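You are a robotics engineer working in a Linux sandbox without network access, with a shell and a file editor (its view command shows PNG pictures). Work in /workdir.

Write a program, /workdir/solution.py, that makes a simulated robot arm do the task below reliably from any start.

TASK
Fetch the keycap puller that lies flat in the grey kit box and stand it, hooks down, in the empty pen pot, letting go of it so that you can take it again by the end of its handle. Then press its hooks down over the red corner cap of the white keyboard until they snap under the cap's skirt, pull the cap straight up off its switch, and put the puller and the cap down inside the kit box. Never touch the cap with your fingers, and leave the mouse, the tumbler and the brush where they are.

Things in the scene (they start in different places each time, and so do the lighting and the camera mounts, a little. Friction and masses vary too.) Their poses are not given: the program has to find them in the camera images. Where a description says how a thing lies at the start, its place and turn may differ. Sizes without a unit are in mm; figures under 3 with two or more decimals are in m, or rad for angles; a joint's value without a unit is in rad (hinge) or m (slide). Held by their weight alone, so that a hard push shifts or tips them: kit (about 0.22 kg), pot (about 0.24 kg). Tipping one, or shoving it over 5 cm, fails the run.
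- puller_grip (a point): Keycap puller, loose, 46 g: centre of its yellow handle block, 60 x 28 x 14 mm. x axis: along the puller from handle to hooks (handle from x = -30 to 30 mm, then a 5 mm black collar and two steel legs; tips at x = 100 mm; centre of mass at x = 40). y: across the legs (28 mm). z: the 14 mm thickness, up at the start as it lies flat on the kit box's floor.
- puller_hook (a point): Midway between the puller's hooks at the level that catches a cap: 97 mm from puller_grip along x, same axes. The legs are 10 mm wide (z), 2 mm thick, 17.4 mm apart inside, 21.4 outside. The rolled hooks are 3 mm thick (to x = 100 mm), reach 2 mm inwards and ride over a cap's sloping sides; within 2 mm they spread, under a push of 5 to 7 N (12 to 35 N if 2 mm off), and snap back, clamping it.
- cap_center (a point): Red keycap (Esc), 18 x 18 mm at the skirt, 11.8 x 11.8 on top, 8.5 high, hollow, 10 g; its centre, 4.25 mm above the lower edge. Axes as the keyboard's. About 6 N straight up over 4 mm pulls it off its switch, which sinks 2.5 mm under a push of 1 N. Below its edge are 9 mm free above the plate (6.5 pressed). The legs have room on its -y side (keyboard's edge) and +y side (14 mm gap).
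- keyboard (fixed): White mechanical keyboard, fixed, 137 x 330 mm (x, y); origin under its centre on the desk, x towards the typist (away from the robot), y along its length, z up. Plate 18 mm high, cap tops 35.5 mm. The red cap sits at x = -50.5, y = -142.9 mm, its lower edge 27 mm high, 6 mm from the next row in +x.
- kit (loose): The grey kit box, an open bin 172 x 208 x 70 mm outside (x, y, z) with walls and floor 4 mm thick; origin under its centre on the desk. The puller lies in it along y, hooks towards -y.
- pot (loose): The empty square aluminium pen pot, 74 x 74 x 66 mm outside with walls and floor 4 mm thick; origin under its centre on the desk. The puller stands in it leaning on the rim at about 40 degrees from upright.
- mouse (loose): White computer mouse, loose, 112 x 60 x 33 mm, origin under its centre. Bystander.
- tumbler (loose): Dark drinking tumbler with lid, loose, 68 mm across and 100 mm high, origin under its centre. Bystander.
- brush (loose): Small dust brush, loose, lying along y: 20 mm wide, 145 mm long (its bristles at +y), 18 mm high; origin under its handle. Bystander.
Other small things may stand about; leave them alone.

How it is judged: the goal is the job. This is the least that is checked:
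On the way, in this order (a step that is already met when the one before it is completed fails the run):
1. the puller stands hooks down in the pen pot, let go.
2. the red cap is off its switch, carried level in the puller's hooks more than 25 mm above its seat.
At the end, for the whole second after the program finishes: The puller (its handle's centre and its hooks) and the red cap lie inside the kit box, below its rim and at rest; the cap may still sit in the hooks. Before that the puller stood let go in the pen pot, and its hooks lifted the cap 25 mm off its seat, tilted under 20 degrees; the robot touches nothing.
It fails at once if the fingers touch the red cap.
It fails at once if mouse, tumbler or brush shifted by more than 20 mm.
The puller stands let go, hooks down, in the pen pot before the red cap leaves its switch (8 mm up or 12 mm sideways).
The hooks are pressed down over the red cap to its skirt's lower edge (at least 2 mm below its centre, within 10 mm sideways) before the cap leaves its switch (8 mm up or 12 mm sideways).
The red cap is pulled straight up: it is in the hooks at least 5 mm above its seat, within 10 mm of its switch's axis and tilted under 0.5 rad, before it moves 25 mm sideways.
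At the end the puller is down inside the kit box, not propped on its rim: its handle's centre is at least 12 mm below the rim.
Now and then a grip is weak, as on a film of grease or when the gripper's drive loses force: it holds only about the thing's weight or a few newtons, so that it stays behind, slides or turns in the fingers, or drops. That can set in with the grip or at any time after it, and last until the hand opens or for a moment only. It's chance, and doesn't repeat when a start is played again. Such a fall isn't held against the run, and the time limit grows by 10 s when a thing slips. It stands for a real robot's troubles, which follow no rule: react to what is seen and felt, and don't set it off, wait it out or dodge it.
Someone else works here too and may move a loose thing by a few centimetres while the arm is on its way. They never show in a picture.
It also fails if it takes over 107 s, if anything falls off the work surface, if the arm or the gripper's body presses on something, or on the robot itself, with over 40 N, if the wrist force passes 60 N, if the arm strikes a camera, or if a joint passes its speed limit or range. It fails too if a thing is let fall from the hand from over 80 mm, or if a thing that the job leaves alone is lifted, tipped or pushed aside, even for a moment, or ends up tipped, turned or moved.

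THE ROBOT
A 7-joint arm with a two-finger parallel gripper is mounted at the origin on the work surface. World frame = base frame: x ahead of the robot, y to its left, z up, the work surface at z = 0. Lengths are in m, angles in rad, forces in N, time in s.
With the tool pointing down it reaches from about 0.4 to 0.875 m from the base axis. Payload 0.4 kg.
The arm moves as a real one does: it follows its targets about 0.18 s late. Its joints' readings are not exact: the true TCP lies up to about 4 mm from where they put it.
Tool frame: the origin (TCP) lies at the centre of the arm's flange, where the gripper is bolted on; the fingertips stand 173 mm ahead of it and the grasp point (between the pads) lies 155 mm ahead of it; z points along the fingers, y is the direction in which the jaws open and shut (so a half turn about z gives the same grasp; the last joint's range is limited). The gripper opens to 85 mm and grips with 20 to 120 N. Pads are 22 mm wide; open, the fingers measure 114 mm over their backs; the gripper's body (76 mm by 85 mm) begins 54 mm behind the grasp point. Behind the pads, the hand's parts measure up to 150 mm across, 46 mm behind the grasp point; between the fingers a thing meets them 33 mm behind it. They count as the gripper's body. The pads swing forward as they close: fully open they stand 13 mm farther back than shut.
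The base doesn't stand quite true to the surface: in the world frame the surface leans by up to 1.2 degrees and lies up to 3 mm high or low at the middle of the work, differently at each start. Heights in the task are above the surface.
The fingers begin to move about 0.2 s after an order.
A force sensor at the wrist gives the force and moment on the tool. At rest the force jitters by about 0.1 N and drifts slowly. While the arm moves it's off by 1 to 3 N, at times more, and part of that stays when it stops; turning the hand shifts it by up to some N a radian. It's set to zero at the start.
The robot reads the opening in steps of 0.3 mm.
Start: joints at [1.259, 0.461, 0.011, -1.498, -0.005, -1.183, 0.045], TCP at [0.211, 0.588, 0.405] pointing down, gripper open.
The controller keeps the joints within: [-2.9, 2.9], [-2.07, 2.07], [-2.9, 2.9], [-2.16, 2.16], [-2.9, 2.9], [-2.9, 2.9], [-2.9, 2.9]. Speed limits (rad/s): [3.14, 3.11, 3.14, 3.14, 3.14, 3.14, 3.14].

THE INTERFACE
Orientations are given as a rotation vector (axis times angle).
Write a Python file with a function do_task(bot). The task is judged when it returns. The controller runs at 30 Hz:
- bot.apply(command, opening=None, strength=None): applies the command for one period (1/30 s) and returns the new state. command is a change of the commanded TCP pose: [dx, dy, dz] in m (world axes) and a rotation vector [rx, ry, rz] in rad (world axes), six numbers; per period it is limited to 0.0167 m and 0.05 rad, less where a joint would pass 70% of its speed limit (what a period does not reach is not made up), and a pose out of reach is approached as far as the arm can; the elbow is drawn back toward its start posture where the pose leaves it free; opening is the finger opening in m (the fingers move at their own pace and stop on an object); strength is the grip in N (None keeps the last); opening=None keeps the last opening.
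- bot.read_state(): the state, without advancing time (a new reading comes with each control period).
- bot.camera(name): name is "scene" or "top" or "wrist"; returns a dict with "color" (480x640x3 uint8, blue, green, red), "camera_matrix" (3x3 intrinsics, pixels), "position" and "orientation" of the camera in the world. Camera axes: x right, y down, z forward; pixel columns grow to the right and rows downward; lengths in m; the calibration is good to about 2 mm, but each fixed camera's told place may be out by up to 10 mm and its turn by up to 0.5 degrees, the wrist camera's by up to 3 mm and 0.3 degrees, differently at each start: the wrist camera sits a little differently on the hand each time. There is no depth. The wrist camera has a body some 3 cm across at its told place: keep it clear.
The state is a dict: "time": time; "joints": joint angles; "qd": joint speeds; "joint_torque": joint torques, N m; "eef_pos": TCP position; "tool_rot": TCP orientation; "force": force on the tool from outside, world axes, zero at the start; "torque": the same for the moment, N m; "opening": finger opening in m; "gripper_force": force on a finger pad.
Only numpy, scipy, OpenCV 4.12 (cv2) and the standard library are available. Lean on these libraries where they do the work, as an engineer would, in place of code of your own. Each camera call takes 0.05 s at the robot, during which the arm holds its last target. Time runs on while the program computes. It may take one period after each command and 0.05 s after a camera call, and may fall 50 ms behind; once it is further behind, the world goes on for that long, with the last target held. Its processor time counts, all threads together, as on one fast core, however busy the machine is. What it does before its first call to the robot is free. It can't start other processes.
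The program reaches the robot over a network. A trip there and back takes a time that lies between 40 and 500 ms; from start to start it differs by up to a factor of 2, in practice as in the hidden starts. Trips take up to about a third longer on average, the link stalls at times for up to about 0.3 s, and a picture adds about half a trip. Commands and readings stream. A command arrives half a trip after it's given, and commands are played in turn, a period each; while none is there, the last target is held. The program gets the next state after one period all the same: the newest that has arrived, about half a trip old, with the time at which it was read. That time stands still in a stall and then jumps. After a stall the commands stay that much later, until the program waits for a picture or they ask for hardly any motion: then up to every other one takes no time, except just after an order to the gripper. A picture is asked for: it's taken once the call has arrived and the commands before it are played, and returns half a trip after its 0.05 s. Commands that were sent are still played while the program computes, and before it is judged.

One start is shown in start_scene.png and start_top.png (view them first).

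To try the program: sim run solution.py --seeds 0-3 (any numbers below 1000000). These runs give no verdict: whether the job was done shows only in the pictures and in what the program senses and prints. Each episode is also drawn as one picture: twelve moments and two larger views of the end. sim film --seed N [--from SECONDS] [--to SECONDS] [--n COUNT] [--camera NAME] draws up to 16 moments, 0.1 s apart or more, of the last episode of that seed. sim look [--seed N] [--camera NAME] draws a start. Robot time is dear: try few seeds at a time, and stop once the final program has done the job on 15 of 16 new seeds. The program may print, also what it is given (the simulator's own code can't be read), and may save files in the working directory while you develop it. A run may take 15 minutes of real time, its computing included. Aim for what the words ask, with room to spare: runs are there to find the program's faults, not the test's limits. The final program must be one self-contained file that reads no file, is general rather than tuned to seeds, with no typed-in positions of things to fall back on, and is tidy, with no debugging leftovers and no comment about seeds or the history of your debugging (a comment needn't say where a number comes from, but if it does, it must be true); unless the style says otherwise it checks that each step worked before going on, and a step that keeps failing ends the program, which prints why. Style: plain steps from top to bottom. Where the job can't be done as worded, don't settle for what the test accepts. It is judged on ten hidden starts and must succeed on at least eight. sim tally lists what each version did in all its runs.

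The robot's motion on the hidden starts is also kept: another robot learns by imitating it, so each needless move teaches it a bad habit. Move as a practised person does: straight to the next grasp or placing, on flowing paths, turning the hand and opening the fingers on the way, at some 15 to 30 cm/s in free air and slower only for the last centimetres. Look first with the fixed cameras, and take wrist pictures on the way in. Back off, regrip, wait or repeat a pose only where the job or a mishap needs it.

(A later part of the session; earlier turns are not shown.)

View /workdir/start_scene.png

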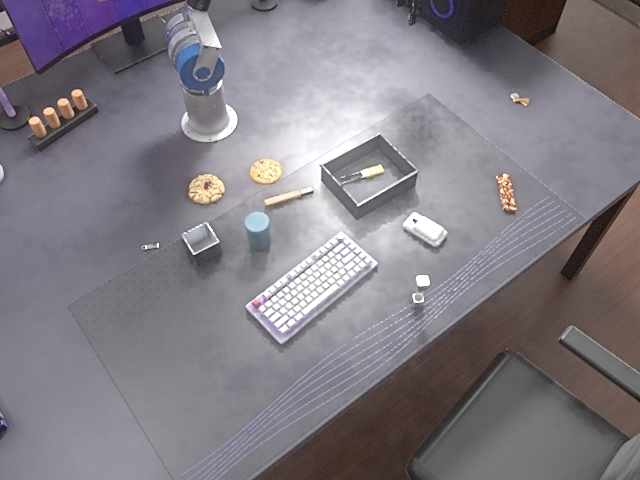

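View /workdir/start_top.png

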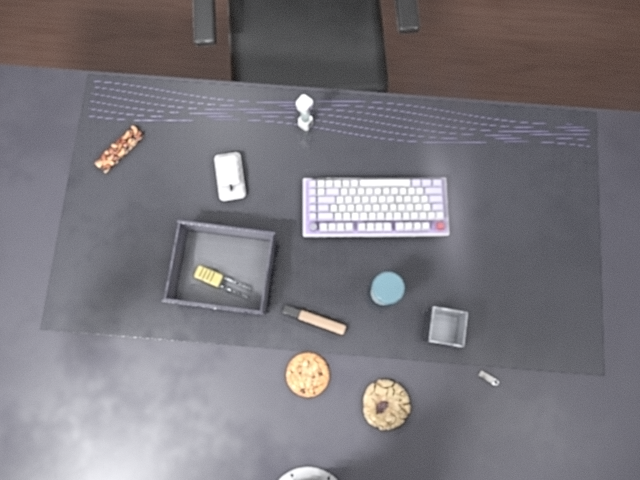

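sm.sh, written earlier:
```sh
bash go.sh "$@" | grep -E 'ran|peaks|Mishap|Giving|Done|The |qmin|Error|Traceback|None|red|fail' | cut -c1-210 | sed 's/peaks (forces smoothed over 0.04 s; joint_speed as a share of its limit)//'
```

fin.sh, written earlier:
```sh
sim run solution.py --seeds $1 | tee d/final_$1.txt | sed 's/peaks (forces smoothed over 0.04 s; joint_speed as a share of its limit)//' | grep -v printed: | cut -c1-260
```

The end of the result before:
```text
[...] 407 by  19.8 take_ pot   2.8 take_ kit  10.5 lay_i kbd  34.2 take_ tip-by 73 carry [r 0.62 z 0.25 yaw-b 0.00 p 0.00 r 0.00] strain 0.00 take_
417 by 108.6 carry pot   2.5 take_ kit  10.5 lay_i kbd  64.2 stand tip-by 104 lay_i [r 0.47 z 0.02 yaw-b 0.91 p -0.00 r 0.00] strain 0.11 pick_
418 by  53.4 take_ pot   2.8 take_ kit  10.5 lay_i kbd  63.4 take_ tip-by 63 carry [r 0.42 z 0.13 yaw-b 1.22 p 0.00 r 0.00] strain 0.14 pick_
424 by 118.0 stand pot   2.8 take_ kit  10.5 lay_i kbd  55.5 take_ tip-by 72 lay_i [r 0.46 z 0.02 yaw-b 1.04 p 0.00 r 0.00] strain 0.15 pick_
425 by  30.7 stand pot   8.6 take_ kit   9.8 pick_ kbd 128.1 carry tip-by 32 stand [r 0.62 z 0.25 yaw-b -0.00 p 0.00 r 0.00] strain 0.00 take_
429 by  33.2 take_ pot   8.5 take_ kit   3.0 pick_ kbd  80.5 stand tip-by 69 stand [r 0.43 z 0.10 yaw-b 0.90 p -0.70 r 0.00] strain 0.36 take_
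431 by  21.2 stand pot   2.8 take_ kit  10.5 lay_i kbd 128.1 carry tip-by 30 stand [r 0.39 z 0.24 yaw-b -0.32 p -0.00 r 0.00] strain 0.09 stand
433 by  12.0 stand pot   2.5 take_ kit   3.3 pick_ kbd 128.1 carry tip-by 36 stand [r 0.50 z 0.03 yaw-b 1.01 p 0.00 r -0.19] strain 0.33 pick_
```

```bash
cd /workdir && bash sm.sh 401 429 | grep -v '#'; for s in 401 429; do grep -E 'grip |opening|#3 (held|pot)' d/out_$s.txt; done; sim tally | tail -1
```

```text
seed 401: ran (30.5 s, 0.75 s of it while the program computed)
  : {'wrist_N': 7.15, 'joint_speed': 0.53}; upsets: ['pot was moved 19 mm at 7.8 s']
    Done: the puller and the red cap lie in the kit box.
    qmin [-1.01  0.2  -0.4  -2.1  -0.48 -1.35 -1.95] qmax [ 1.26  1.02  0.33 -1.31  0.63 -0.55  2.58]
seed 429: ran (32.09 s, 0.81 s of it while the program computed)
  : {'wrist_N': 5.87, 'joint_speed': 0.69}
    Done: the puller and the red cap lie in the kit box.
    qmin [-0.49  0.24 -1.24 -2.15 -0.32 -1.48 -2.17] qmax [ 1.26  0.86  0.01 -1.3   1.43 -0.57  2.62]
      4.4 #2 grip [385.2 211.9  28.8] [ 81.5   1.2 179.9]
      4.9 #2 opening 27.0
      8.1 #3 pot [ 597.1 -275.    -6.1] [4.1 0.  0. ] m 0.96
      8.2 #3 held tip [104.   -0.7  15.4] centre [ 4.1 -1.6 14.4]
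     13.2 #4 grip [ 565.3 -311.    88.3] [  44.5  -41.7 -175.8]
     13.8 #4 opening 27.6
      4.8 #2 grip [488.6 213.6  19.4] [ 83.4   2.4 176.2]
      5.3 #2 opening 27.3
      8.4 #3 pot [ 383.7 -269.8   -0.5] [ 4.8 -0.  -0. ] m 0.92
      8.5 #3 held tip [104.2  -0.4  15.5] centre [ 4.2  0.1 14.3]
     13.6 #4 grip [ 337.  -274.3   97.5] [  6.  -38.6 178. ]
     14.3 #4 opening 27.6
The program as it stands hasn't run.
```

```bash
cd /workdir && sim tally | tail -2 | head -1; diff d/v18.py solution.py | grep '^>' | cut -c3- | head -190; python3 - <<'E'
import ast,re
s=open('/workdir/solution.py').read();t=ast.parse(s)
names=[n.name for n in ast.walk(t) if isinstance(n,(ast.FunctionDef,ast.ClassDef))]+[x.id for n in ast.walk(t) if isinstance(n,ast.Assign) for tt in n.targets for x in ast.walk(tt) if isinstance(x,ast.Name)]
print('unused:',[n for n in set(names) if len(re.findall(r'\b%s\b'%n,s))<2])
E
md5sum solution.py; bash fin.sh 700-703
```

```text
version 30, dev.py: 2 runs, on seeds 401,429; peak wrist force 7 N, highest fall 6 mm, largest shift of a thing to be left alone 0 mm
SHOULDER_HEIGHT, HAND_LENGTH = 0.273, 0.280
ARM_FOLDED, ARM_STRETCHED = 0.432, 0.921            # from shoulder to wrist
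COLOURS = {                                         # HSV ranges
    "yellow": [((21, 60, 50), (38, 255, 255))],
    "warm yellow": [((16, 55, 50), (38, 255, 255))],
    "dull yellow": [((6, 26, 45), (38, 255, 255))],
    "glowing yellow": [((18, 25, 225), (38, 255, 255))],
    "red": [((165, 60, 80), (180, 255, 255)), ((0, 60, 80), (4, 255, 255))],
    "wood": [((8, 40, 110), (19, 160, 255))],
    "teal": [((85, 50, 50), (105, 255, 255))],
}

def patches(mask, least_area):
    """The outlines of a mask's patches that cover more than `least_area` pixels."""
    mask = cv2.morphologyEx(np.uint8(mask), cv2.MORPH_CLOSE, np.ones((3, 3), np.uint8))
    found = cv2.findContours(mask, cv2.RETR_EXTERNAL, cv2.CHAIN_APPROX_NONE)[0]
    return [contour[:, 0] for contour in found if cv2.contourArea(contour) > least_area]


    def contours(self, colour, least_area=10):
        return patches(sum(cv2.inRange(self.hsv, *limits) for limits in COLOURS[colour]), least_area)
        """For each model edge: the best match within `radius` px, its normal, its contrast.

        A wide search takes the first clear edge from the darker side.
        """
        steps = np.minimum(profiles[:, 6:] - profiles[:, :-6], 20 if radius > 4 else 255)
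    halves = np.round((size[:2] - WALL) / WALL).astype(int)
    step = (size[0] - WALL) / 2 / halves[0]             # about half a wall
        plan = view.plan(image, base @ shift(z=size[2]), reach + size.max() / 2 + WALL, step)
    found = []
    for rise in (0, 10 * MM, -10 * MM):                 # the desk may lie high or low
        found.append(search(shift(z=rise) @ near, reach, turns, step, score_map))
        if found[-1][0] > 0.55:
            break
    return max(found, key=lambda item: item[0])
    _, rough = find_rim(view, POT, at_height(last, 0), 0.07, range(-30, 31, 3))
    guesses = [shift(*blob.pose[:3, 3]) @ turn for blob in view.blobs("red", CAP_TOP[2])
    found = [(misfit(blob) + doubt, blob.pose)
             for colour, doubt in (("yellow", 0), ("glowing yellow", 20 * MM), ("warm yellow", 20 * MM))
             for blob in view.blobs(colour, z)]
    return [pose for error, pose in sorted(found, key=lambda item: item[0]) if error < 38 * MM]
def outline_misfit(view):
    seen = np.array([(contour @ COMPASS.T).max(0) for colour in COLOURS if "yellow" in colour
                     for contour in view.contours(colour, 300)] or [[0]])
    def misfit(pose):
        errors = (view.project(at(pose, HANDLE)) @ COMPASS.T).max(0) - seen
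        return errors[abs(errors).sum(1).argmin()] / 3

    return misfit
    edges, misfit = np.vstack([STRIPES, LEGS]), outline_misfit(view)
            stripes, legs = matched[:len(STRIPES)].reshape(4, -1).mean(1), matched[len(STRIPES):].mean()
            # With its ends swapped the model misses the legs, and either one stripe or the outline.
            score = (stripes.mean() + np.interp(stripes.min(), (0.3, 0.55), (-0.3, 0)) + 0.1 * (legs - 0.3)
                     + np.interp(on_outline, (0.35, 0.6, 1), (-0.2, -0.03, 0.05)))
        if best_score > least + 0.2:
        puller = fit_puller(view, [last] + sloping, (12, 12, 20, 12, 15, 12), least=0.88)
        misfit = outline_misfit(view)
        on_edge = [adjust(guess, (12, 3, 12, 2, 10, 2), misfit, guess) for guess in guesses(0.018, roll=90)]
        puller = max((pose for pose in on_edge if abs(misfit(pose)).max() < 1.5),
    blue, green, red = cv2.split(cv2.blur(np.float32(view.bgr), (3, 3)))
    redness = red - np.maximum(blue, 3 * green - 2 * blue)      # haze adds to all three alike
    mask = redness > np.maximum(0.35 * cv2.dilate(redness, np.ones((21, 21))), 18)
    middles = [(contour.min(0) + contour.max(0)) / 2 for contour in patches(mask, 120)]
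    keyboard, matched = fit_edges(view, KEYBOARD_EDGE, last, (5, 5, 6, 0.3, 0.3, 2), (20, 8, 3, 2))
    # Guessing a little high starts the outline outside the keys.
    seen = view.on_level([nearest_red(view, seat)], seat[2] + 4 * MM)[0]
def shoulder_to_wrist(hand):
    return at(hand, (0, 0, -HAND_LENGTH)) - (0, 0, SHOULDER_HEIGHT)


    wrist = shoulder_to_wrist(hand)
    elbow = 2 * np.arccos(min(norm(wrist) / ARM_STRETCHED, 1))
    """About the least distance from `points` to the hand's parts, negative if they overlap."""
    local = at(inv(hand), points) / MM
    fingers = abs(local - (0, 0, -41)) - (14, opening / MM / 2, 59)
    fingers[:, 1] -= np.interp(local[:, 2], (-81, -35, -29, -16), (46, 32.5, 29, 14))   # their linkage
    body = abs(local - (0, 0, -104)) - (38, 43, 50)
    camera = abs(local - (67, -13, -124)) - 18
    gaps = np.array([fingers, body, camera]) * MM
def stands(puller):
    return puller[2, 0] < -0.5


    return stands(puller) and inside(scene.pot, POT, at(puller, TIP))
               for blob in View(bot.camera(camera)).blobs("red", CAP_TOP[2]))
               for blob in View(bot.camera(camera)).blobs("red", 15 * MM))
    """The plainest grasp across the handle that has room: (hand, opening).
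    Next to a wall, or close to the base, the hand moves along the handle, tilts away or opens less.
        return norm(np.divide(way, (8, 9, 4, 4)))
    ways = product((0, 9, -16), (0, -20, 15), (0, -4, 4, -7, 7, -9, 9, -11, 11), (0, 4, 8))
        along, pitch, roll, narrowing = way
        height = -4.5 + 0.25 * abs(roll) + 0.15 * abs(pitch)
        fingertips = frame(((along - 4) * MM, 0, height * MM), 0, pitch * DEG, PI + roll * DEG)
        hand = same_way_round(scene.puller @ fingertips @ shift(z=-17 * MM), now)
        opening = AJAR - narrowing * MM
        room = min(clearance(hand, opening, points), norm(shoulder_to_wrist(hand)) - ARM_FOLDED)
        if room > 3 * MM:
            return hand, opening
        options.append((room / MM - 2 * awkwardness(way), hand, opening))
    descend(arm, scene, *plan_grasp(scene, arm.target))
    arm.grip(scene.puller)
    def grasps(direction):
        return release, end_grasp(settled(direction), release)

    def room(direction):
        return min(clearance(hand, WIDE, others) for hand in grasps(direction))

    def cost(direction):
        release, regrasp = grasps(direction)
        crowding = np.interp(room(direction) / MM, (-20, 12, 35), (100, 5, 0))
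                + 30 * (strain(release) + strain(regrasp)) + crowding)
    directions = np.arange(8) * PI / 4
    direction = min(directions, key=cost)
    # Arrive so that the camera sees the pot past the handle, as low as a hanging puller allows.
    tip, pivot = at(arm.held, TIP), np.array([0, 0, 14 * MM])
    height = max(pivot[2] + norm(tip - pivot) + 5 * MM, tip[2] + 45 * MM)
    above = scene.pot @ frame((0, 0, POT[2] + height), direction)
        lookout = above @ frame((-26 * MM, 0, 0), pitch=22 * DEG, roll=PI)
        lookout = above @ frame((42 * MM, 0, 0), yaw=PI, roll=PI)
             (partway(arm.target, lookout, 0.25, CARRY_HEIGHT), FAST),
             (partway(arm.target, lookout, 0.88, CARRY_HEIGHT - 5 * MM), FAST), (lookout, FAST))
    if room(direction) < 20 * MM:                       # the pot was moved towards something
        direction = min(directions, key=cost)
                           lambda view: fit_puller(view, [scene.puller], (8, 8, 8, 8, 5, 8), least=0.72))
    if puller is None:
        raise Mishap("the puller is not where it was left")
    moved = at(puller, TIP) - at(scene.puller, TIP)
    if norm(moved) > 40 * MM or not stands(puller):
        raise Mishap("the puller does not stand in the pot")
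    scene.pot = shift(*moved[:2]) @ scene.pot           # the tips rest against the pot's wall
    to_rim = (POT[2] - WALL) * np.tan(lean)
    middle = frame(at(scene.puller, TIP), heading(scene.puller)) @ shift(-to_rim / 2)
    out = leaning(middle @ shift(z=0.125), 0.1 * lean) @ inv(arm.held)
    arm.lift((leaning(middle @ shift(z=43 * MM), 0.7 * lean) @ inv(arm.held), NEAR), (out, FAST),
             (partway(out, hover, 0.8, CARRY_HEIGHT + 5 * MM), FAST), (hover, FAST))
unused: ['do_task']
3c682697b7d7ac205d0f42606962c321  solution.py
seed 700: ran (37.32 s, 0.82 s of it while the program computed)
  : {'wrist_N': 6.91, 'joint_speed': 0.49}; upsets: ['pot was moved 31 mm at 8.3 s']
    Done: the puller and the red cap lie in the kit box.
seed 701: ran (33.23 s, 0.71 s of it while the program computed)
  : {'wrist_N': 8.09, 'joint_speed': 0.44}; upsets: ['pot was moved 23 mm at 8.1 s']
    Done: the puller and the red cap lie in the kit box.
seed 702: ran (32.17 s, 0.84 s of it while the program computed)
  : {'wrist_N': 7.63, 'joint_speed': 0.49}
    Done: the puller and the red cap lie in the kit box.
seed 703: ran (31.67 s, 0.88 s of it while the program computed)
  : {'wrist_N': 13.0, 'joint_speed': 0.53}
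    Done: the puller and the red cap lie in the kit box.
seed 700 drawn, picture: /workdir/pics/film_106_700.png
seed 701 drawn, picture: /workdir/pics/film_106_701.png
seed 702 drawn, picture: /workdir/pics/film_106_702.png
seed 703 drawn, picture: /workdir/pics/film_106_703.png
4 run
```

```bash
cd /workdir && bash fin.sh 704-707; sim tally | tail -1
```

View /workdir/pics/film_106_700.png

```text
seed 704: ran (34.08 s, 0.9 s of it while the program computed)
  : {'wrist_N': 10.45, 'joint_speed': 0.39}; upsets: ['pot was moved 15 mm at 8.4 s']
    Done: the puller and the red cap lie in the kit box.
seed 705: ran (31.84 s, 0.74 s of it while the program computed)
  : {'wrist_N': 6.68, 'joint_speed': 0.42}; upsets: ['pot was moved 32 mm at 7.9 s']
    Done: the puller and the red cap lie in the kit box.
seed 706: ran (37.35 s, 0.88 s of it while the program computed)
  : {'wrist_N': 7.24, 'joint_speed': 0.56}
    The grip is weak: gripping again.
    Done: the puller and the red cap lie in the kit box.
seed 707: ran (32.77 s, 0.82 s of it while the program computed)
  : {'wrist_N': 7.48, 'joint_speed': 0.42}
    Done: the puller and the red cap lie in the kit box.
seed 704 drawn, picture: /workdir/pics/film_110_704.png
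seed 705 drawn, picture: /workdir/pics/film_110_705.png
seed 706 drawn, picture: /workdir/pics/film_110_706.png
seed 707 drawn, picture: /workdir/pics/film_110_707.png
4 run
version 31, solution.py as it stands: 8 runs, on seeds 700-707; peak wrist force 13 N, highest fall 13 mm, largest shift of a thing to be left alone 0 mm
```

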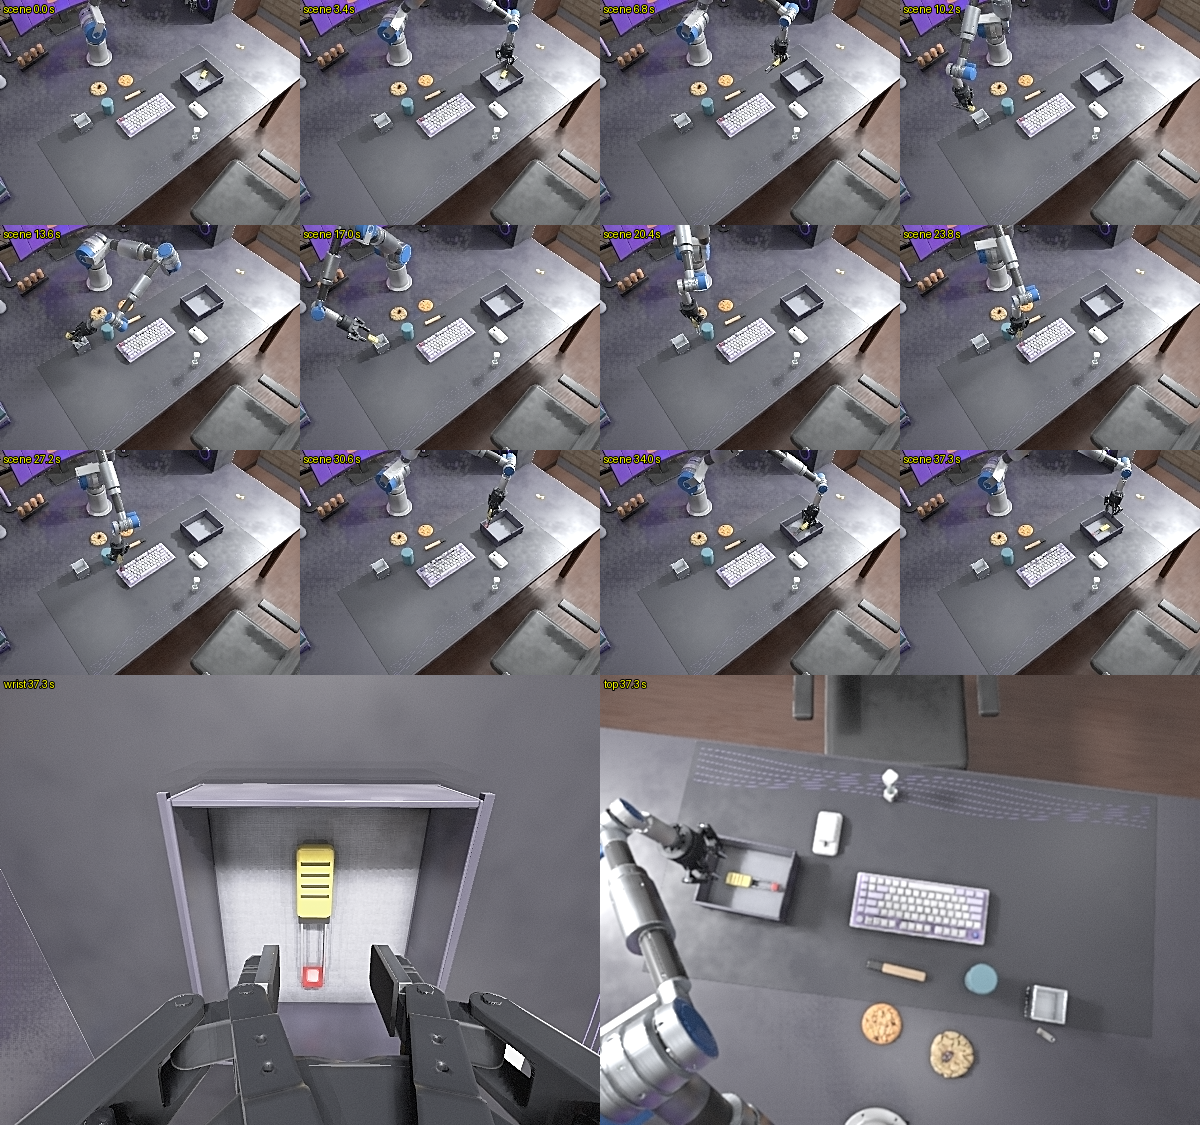

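```bash
cd /workdir && bash fin.sh 708-711; sim tally | tail -1
```

```text
seed 708: ran (31.66 s, 0.71 s of it while the program computed)
  : {'wrist_N': 6.54, 'joint_speed': 0.54}
    Done: the puller and the red cap lie in the kit box.
seed 709: ran (44.8 s, 1.04 s of it while the program computed)
  : {'wrist_N': 4.99, 'joint_speed': 0.5}; upsets: ['pot was moved 29 mm at 8.1 s']
    Mishap: the puller does not sit firmly in the fingers.
    Done: the puller and the red cap lie in the kit box.
seed 710: ran (32.01 s, 0.84 s of it while the program computed)
  : {'wrist_N': 12.37, 'joint_speed': 0.45}
    Done: the puller and the red cap lie in the kit box.
seed 711: ran (32.87 s, 0.78 s of it while the program computed)
  : {'wrist_N': 6.45, 'joint_speed': 0.38}; upsets: ['pot was moved 17 mm at 7.9 s']
    Done: the puller and the red cap lie in the kit box.
seed 708 drawn, picture: /workdir/pics/film_114_708.png
seed 709 drawn, picture: /workdir/pics/film_114_709.png
seed 710 drawn, picture: /workdir/pics/film_114_710.png
seed 711 drawn, picture: /workdir/pics/film_114_711.png
4 run
version 31, solution.py as it stands: 12 runs, on seeds 700-711; peak wrist force 13 N, highest fall 13 mm, largest shift of a thing to be left alone 0 mm
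```

```bash
cd /workdir && bash fin.sh 712-715; sim tally | tail -1; md5sum solution.py; sim film --seed 709 --from 13 --to 31 --n 16 --camera wrist; cp $(ls -t pics/part_*_709.png | head -1) a.png; python3 - <<'E'
import cv2,glob,numpy as np
t=[]
for s in range(700,716):
    x=cv2.resize(cv2.imread(glob.glob(f'pics/film_*_{s}.png')[0])[675:,:600],(400,300));cv2.putText(x,str(s),(330,25),0,.8,(0,255,0),2);t.append(x)
cv2.imwrite('m.png',np.vstack([np.hstack(t[i:i+4]) for i in range(0,16,4)]))
E
```

View /workdir/m.png

View /workdir/a.png

```text
seed 712: ran (31.92 s, 0.75 s of it while the program computed)
  : {'wrist_N': 6.68, 'joint_speed': 0.47}; upsets: ['pot was moved 18 mm at 8.4 s']
    Done: the puller and the red cap lie in the kit box.
seed 713: ran (32.51 s, 0.82 s of it while the program computed)
  : {'wrist_N': 14.01, 'joint_speed': 0.4}; upsets: ['pot was moved 25 mm at 8.1 s']
    Done: the puller and the red cap lie in the kit box.
seed 714: ran (33.17 s, 1.46 s of it while the program computed)
  : {'wrist_N': 5.28, 'joint_speed': 0.43}
    Done: the puller and the red cap lie in the kit box.
seed 715: ran (34.75 s, 1.25 s of it while the program computed)
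  : {'wrist_N': 9.87, 'joint_speed': 0.46}; upsets: ['pot was moved 33 mm at 8.7 s']
    Done: the puller and the red cap lie in the kit box.
seed 712 drawn, picture: /workdir/pics/film_118_712.png
seed 713 drawn, picture: /workdir/pics/film_118_713.png
seed 714 drawn, picture: /workdir/pics/film_118_714.png
seed 715 drawn, picture: /workdir/pics/film_118_715.png
4 run
version 31, solution.py as it stands: 16 runs, on seeds 700-715; peak wrist force 14 N, highest fall 13 mm, largest shift of a thing to be left alone 0 mm
3c682697b7d7ac205d0f42606962c321  solution.py
picture: /workdir/pics/part_11_709.png
```

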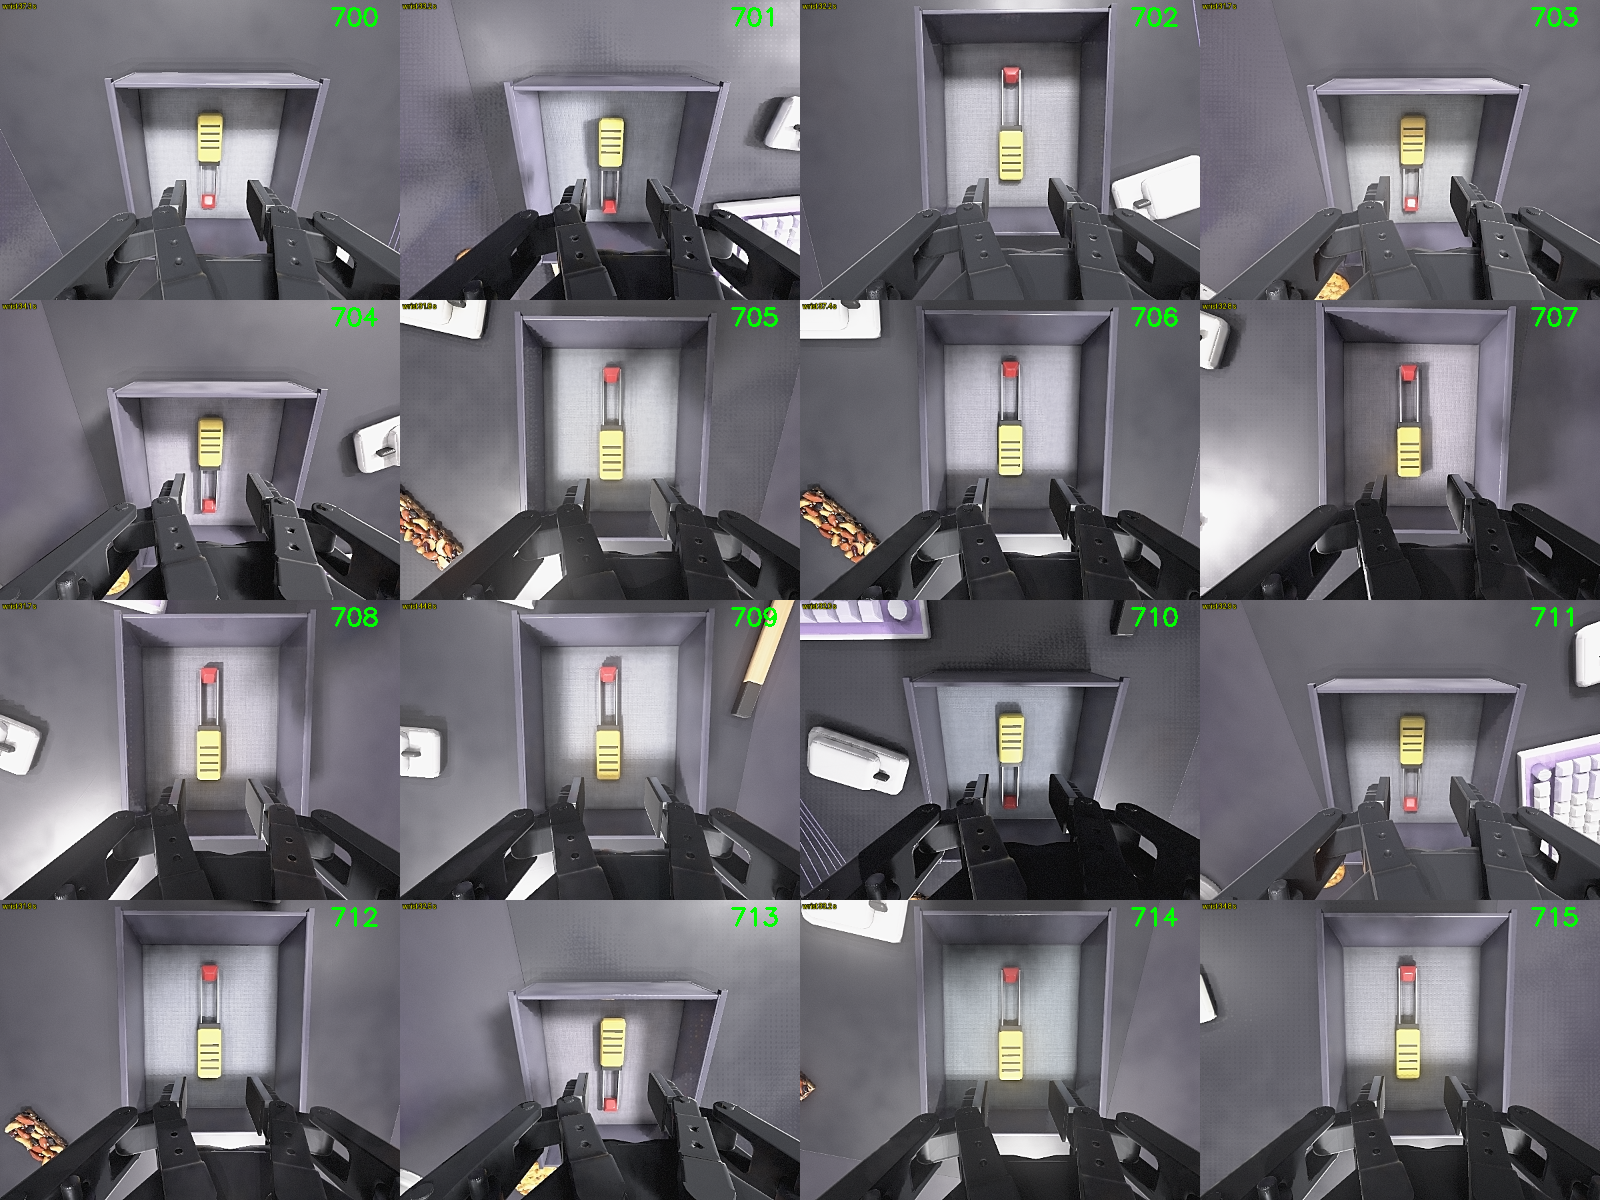

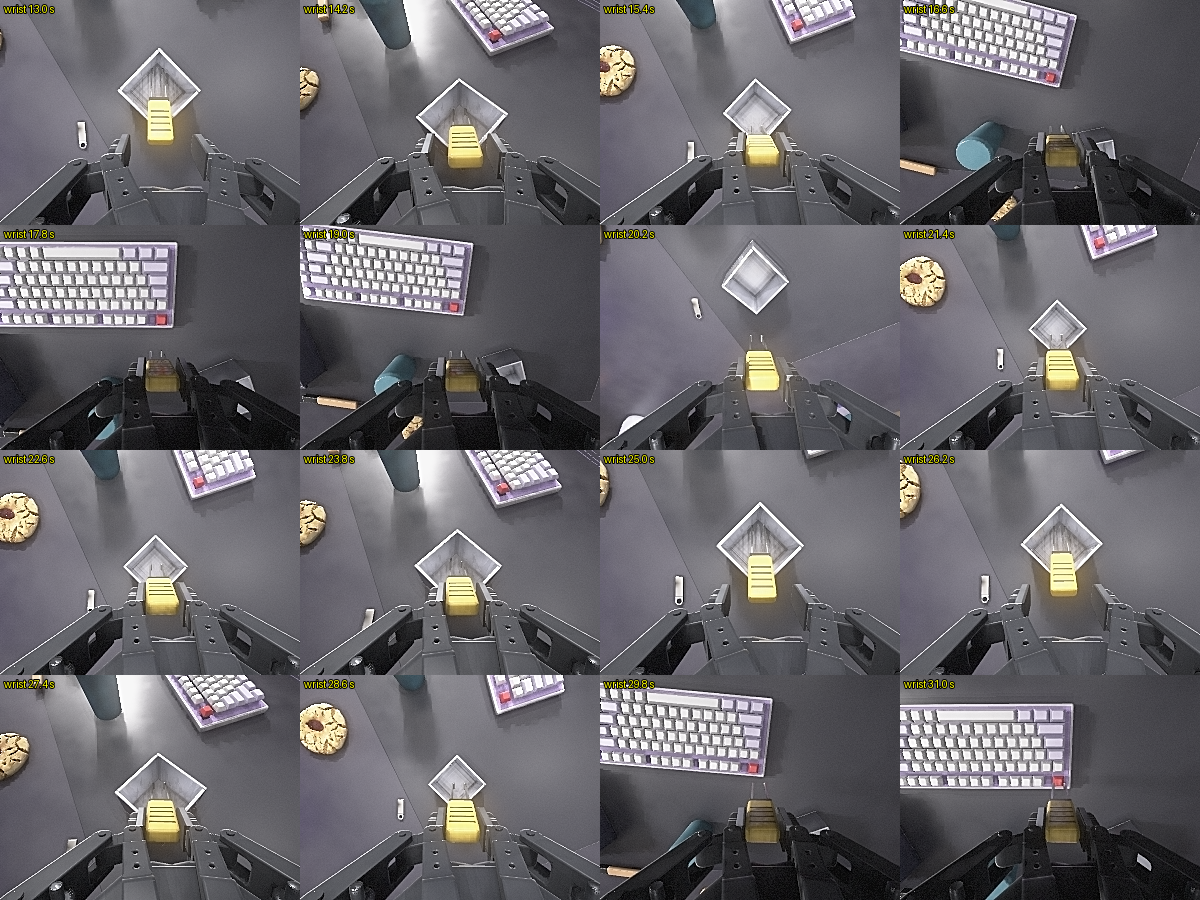

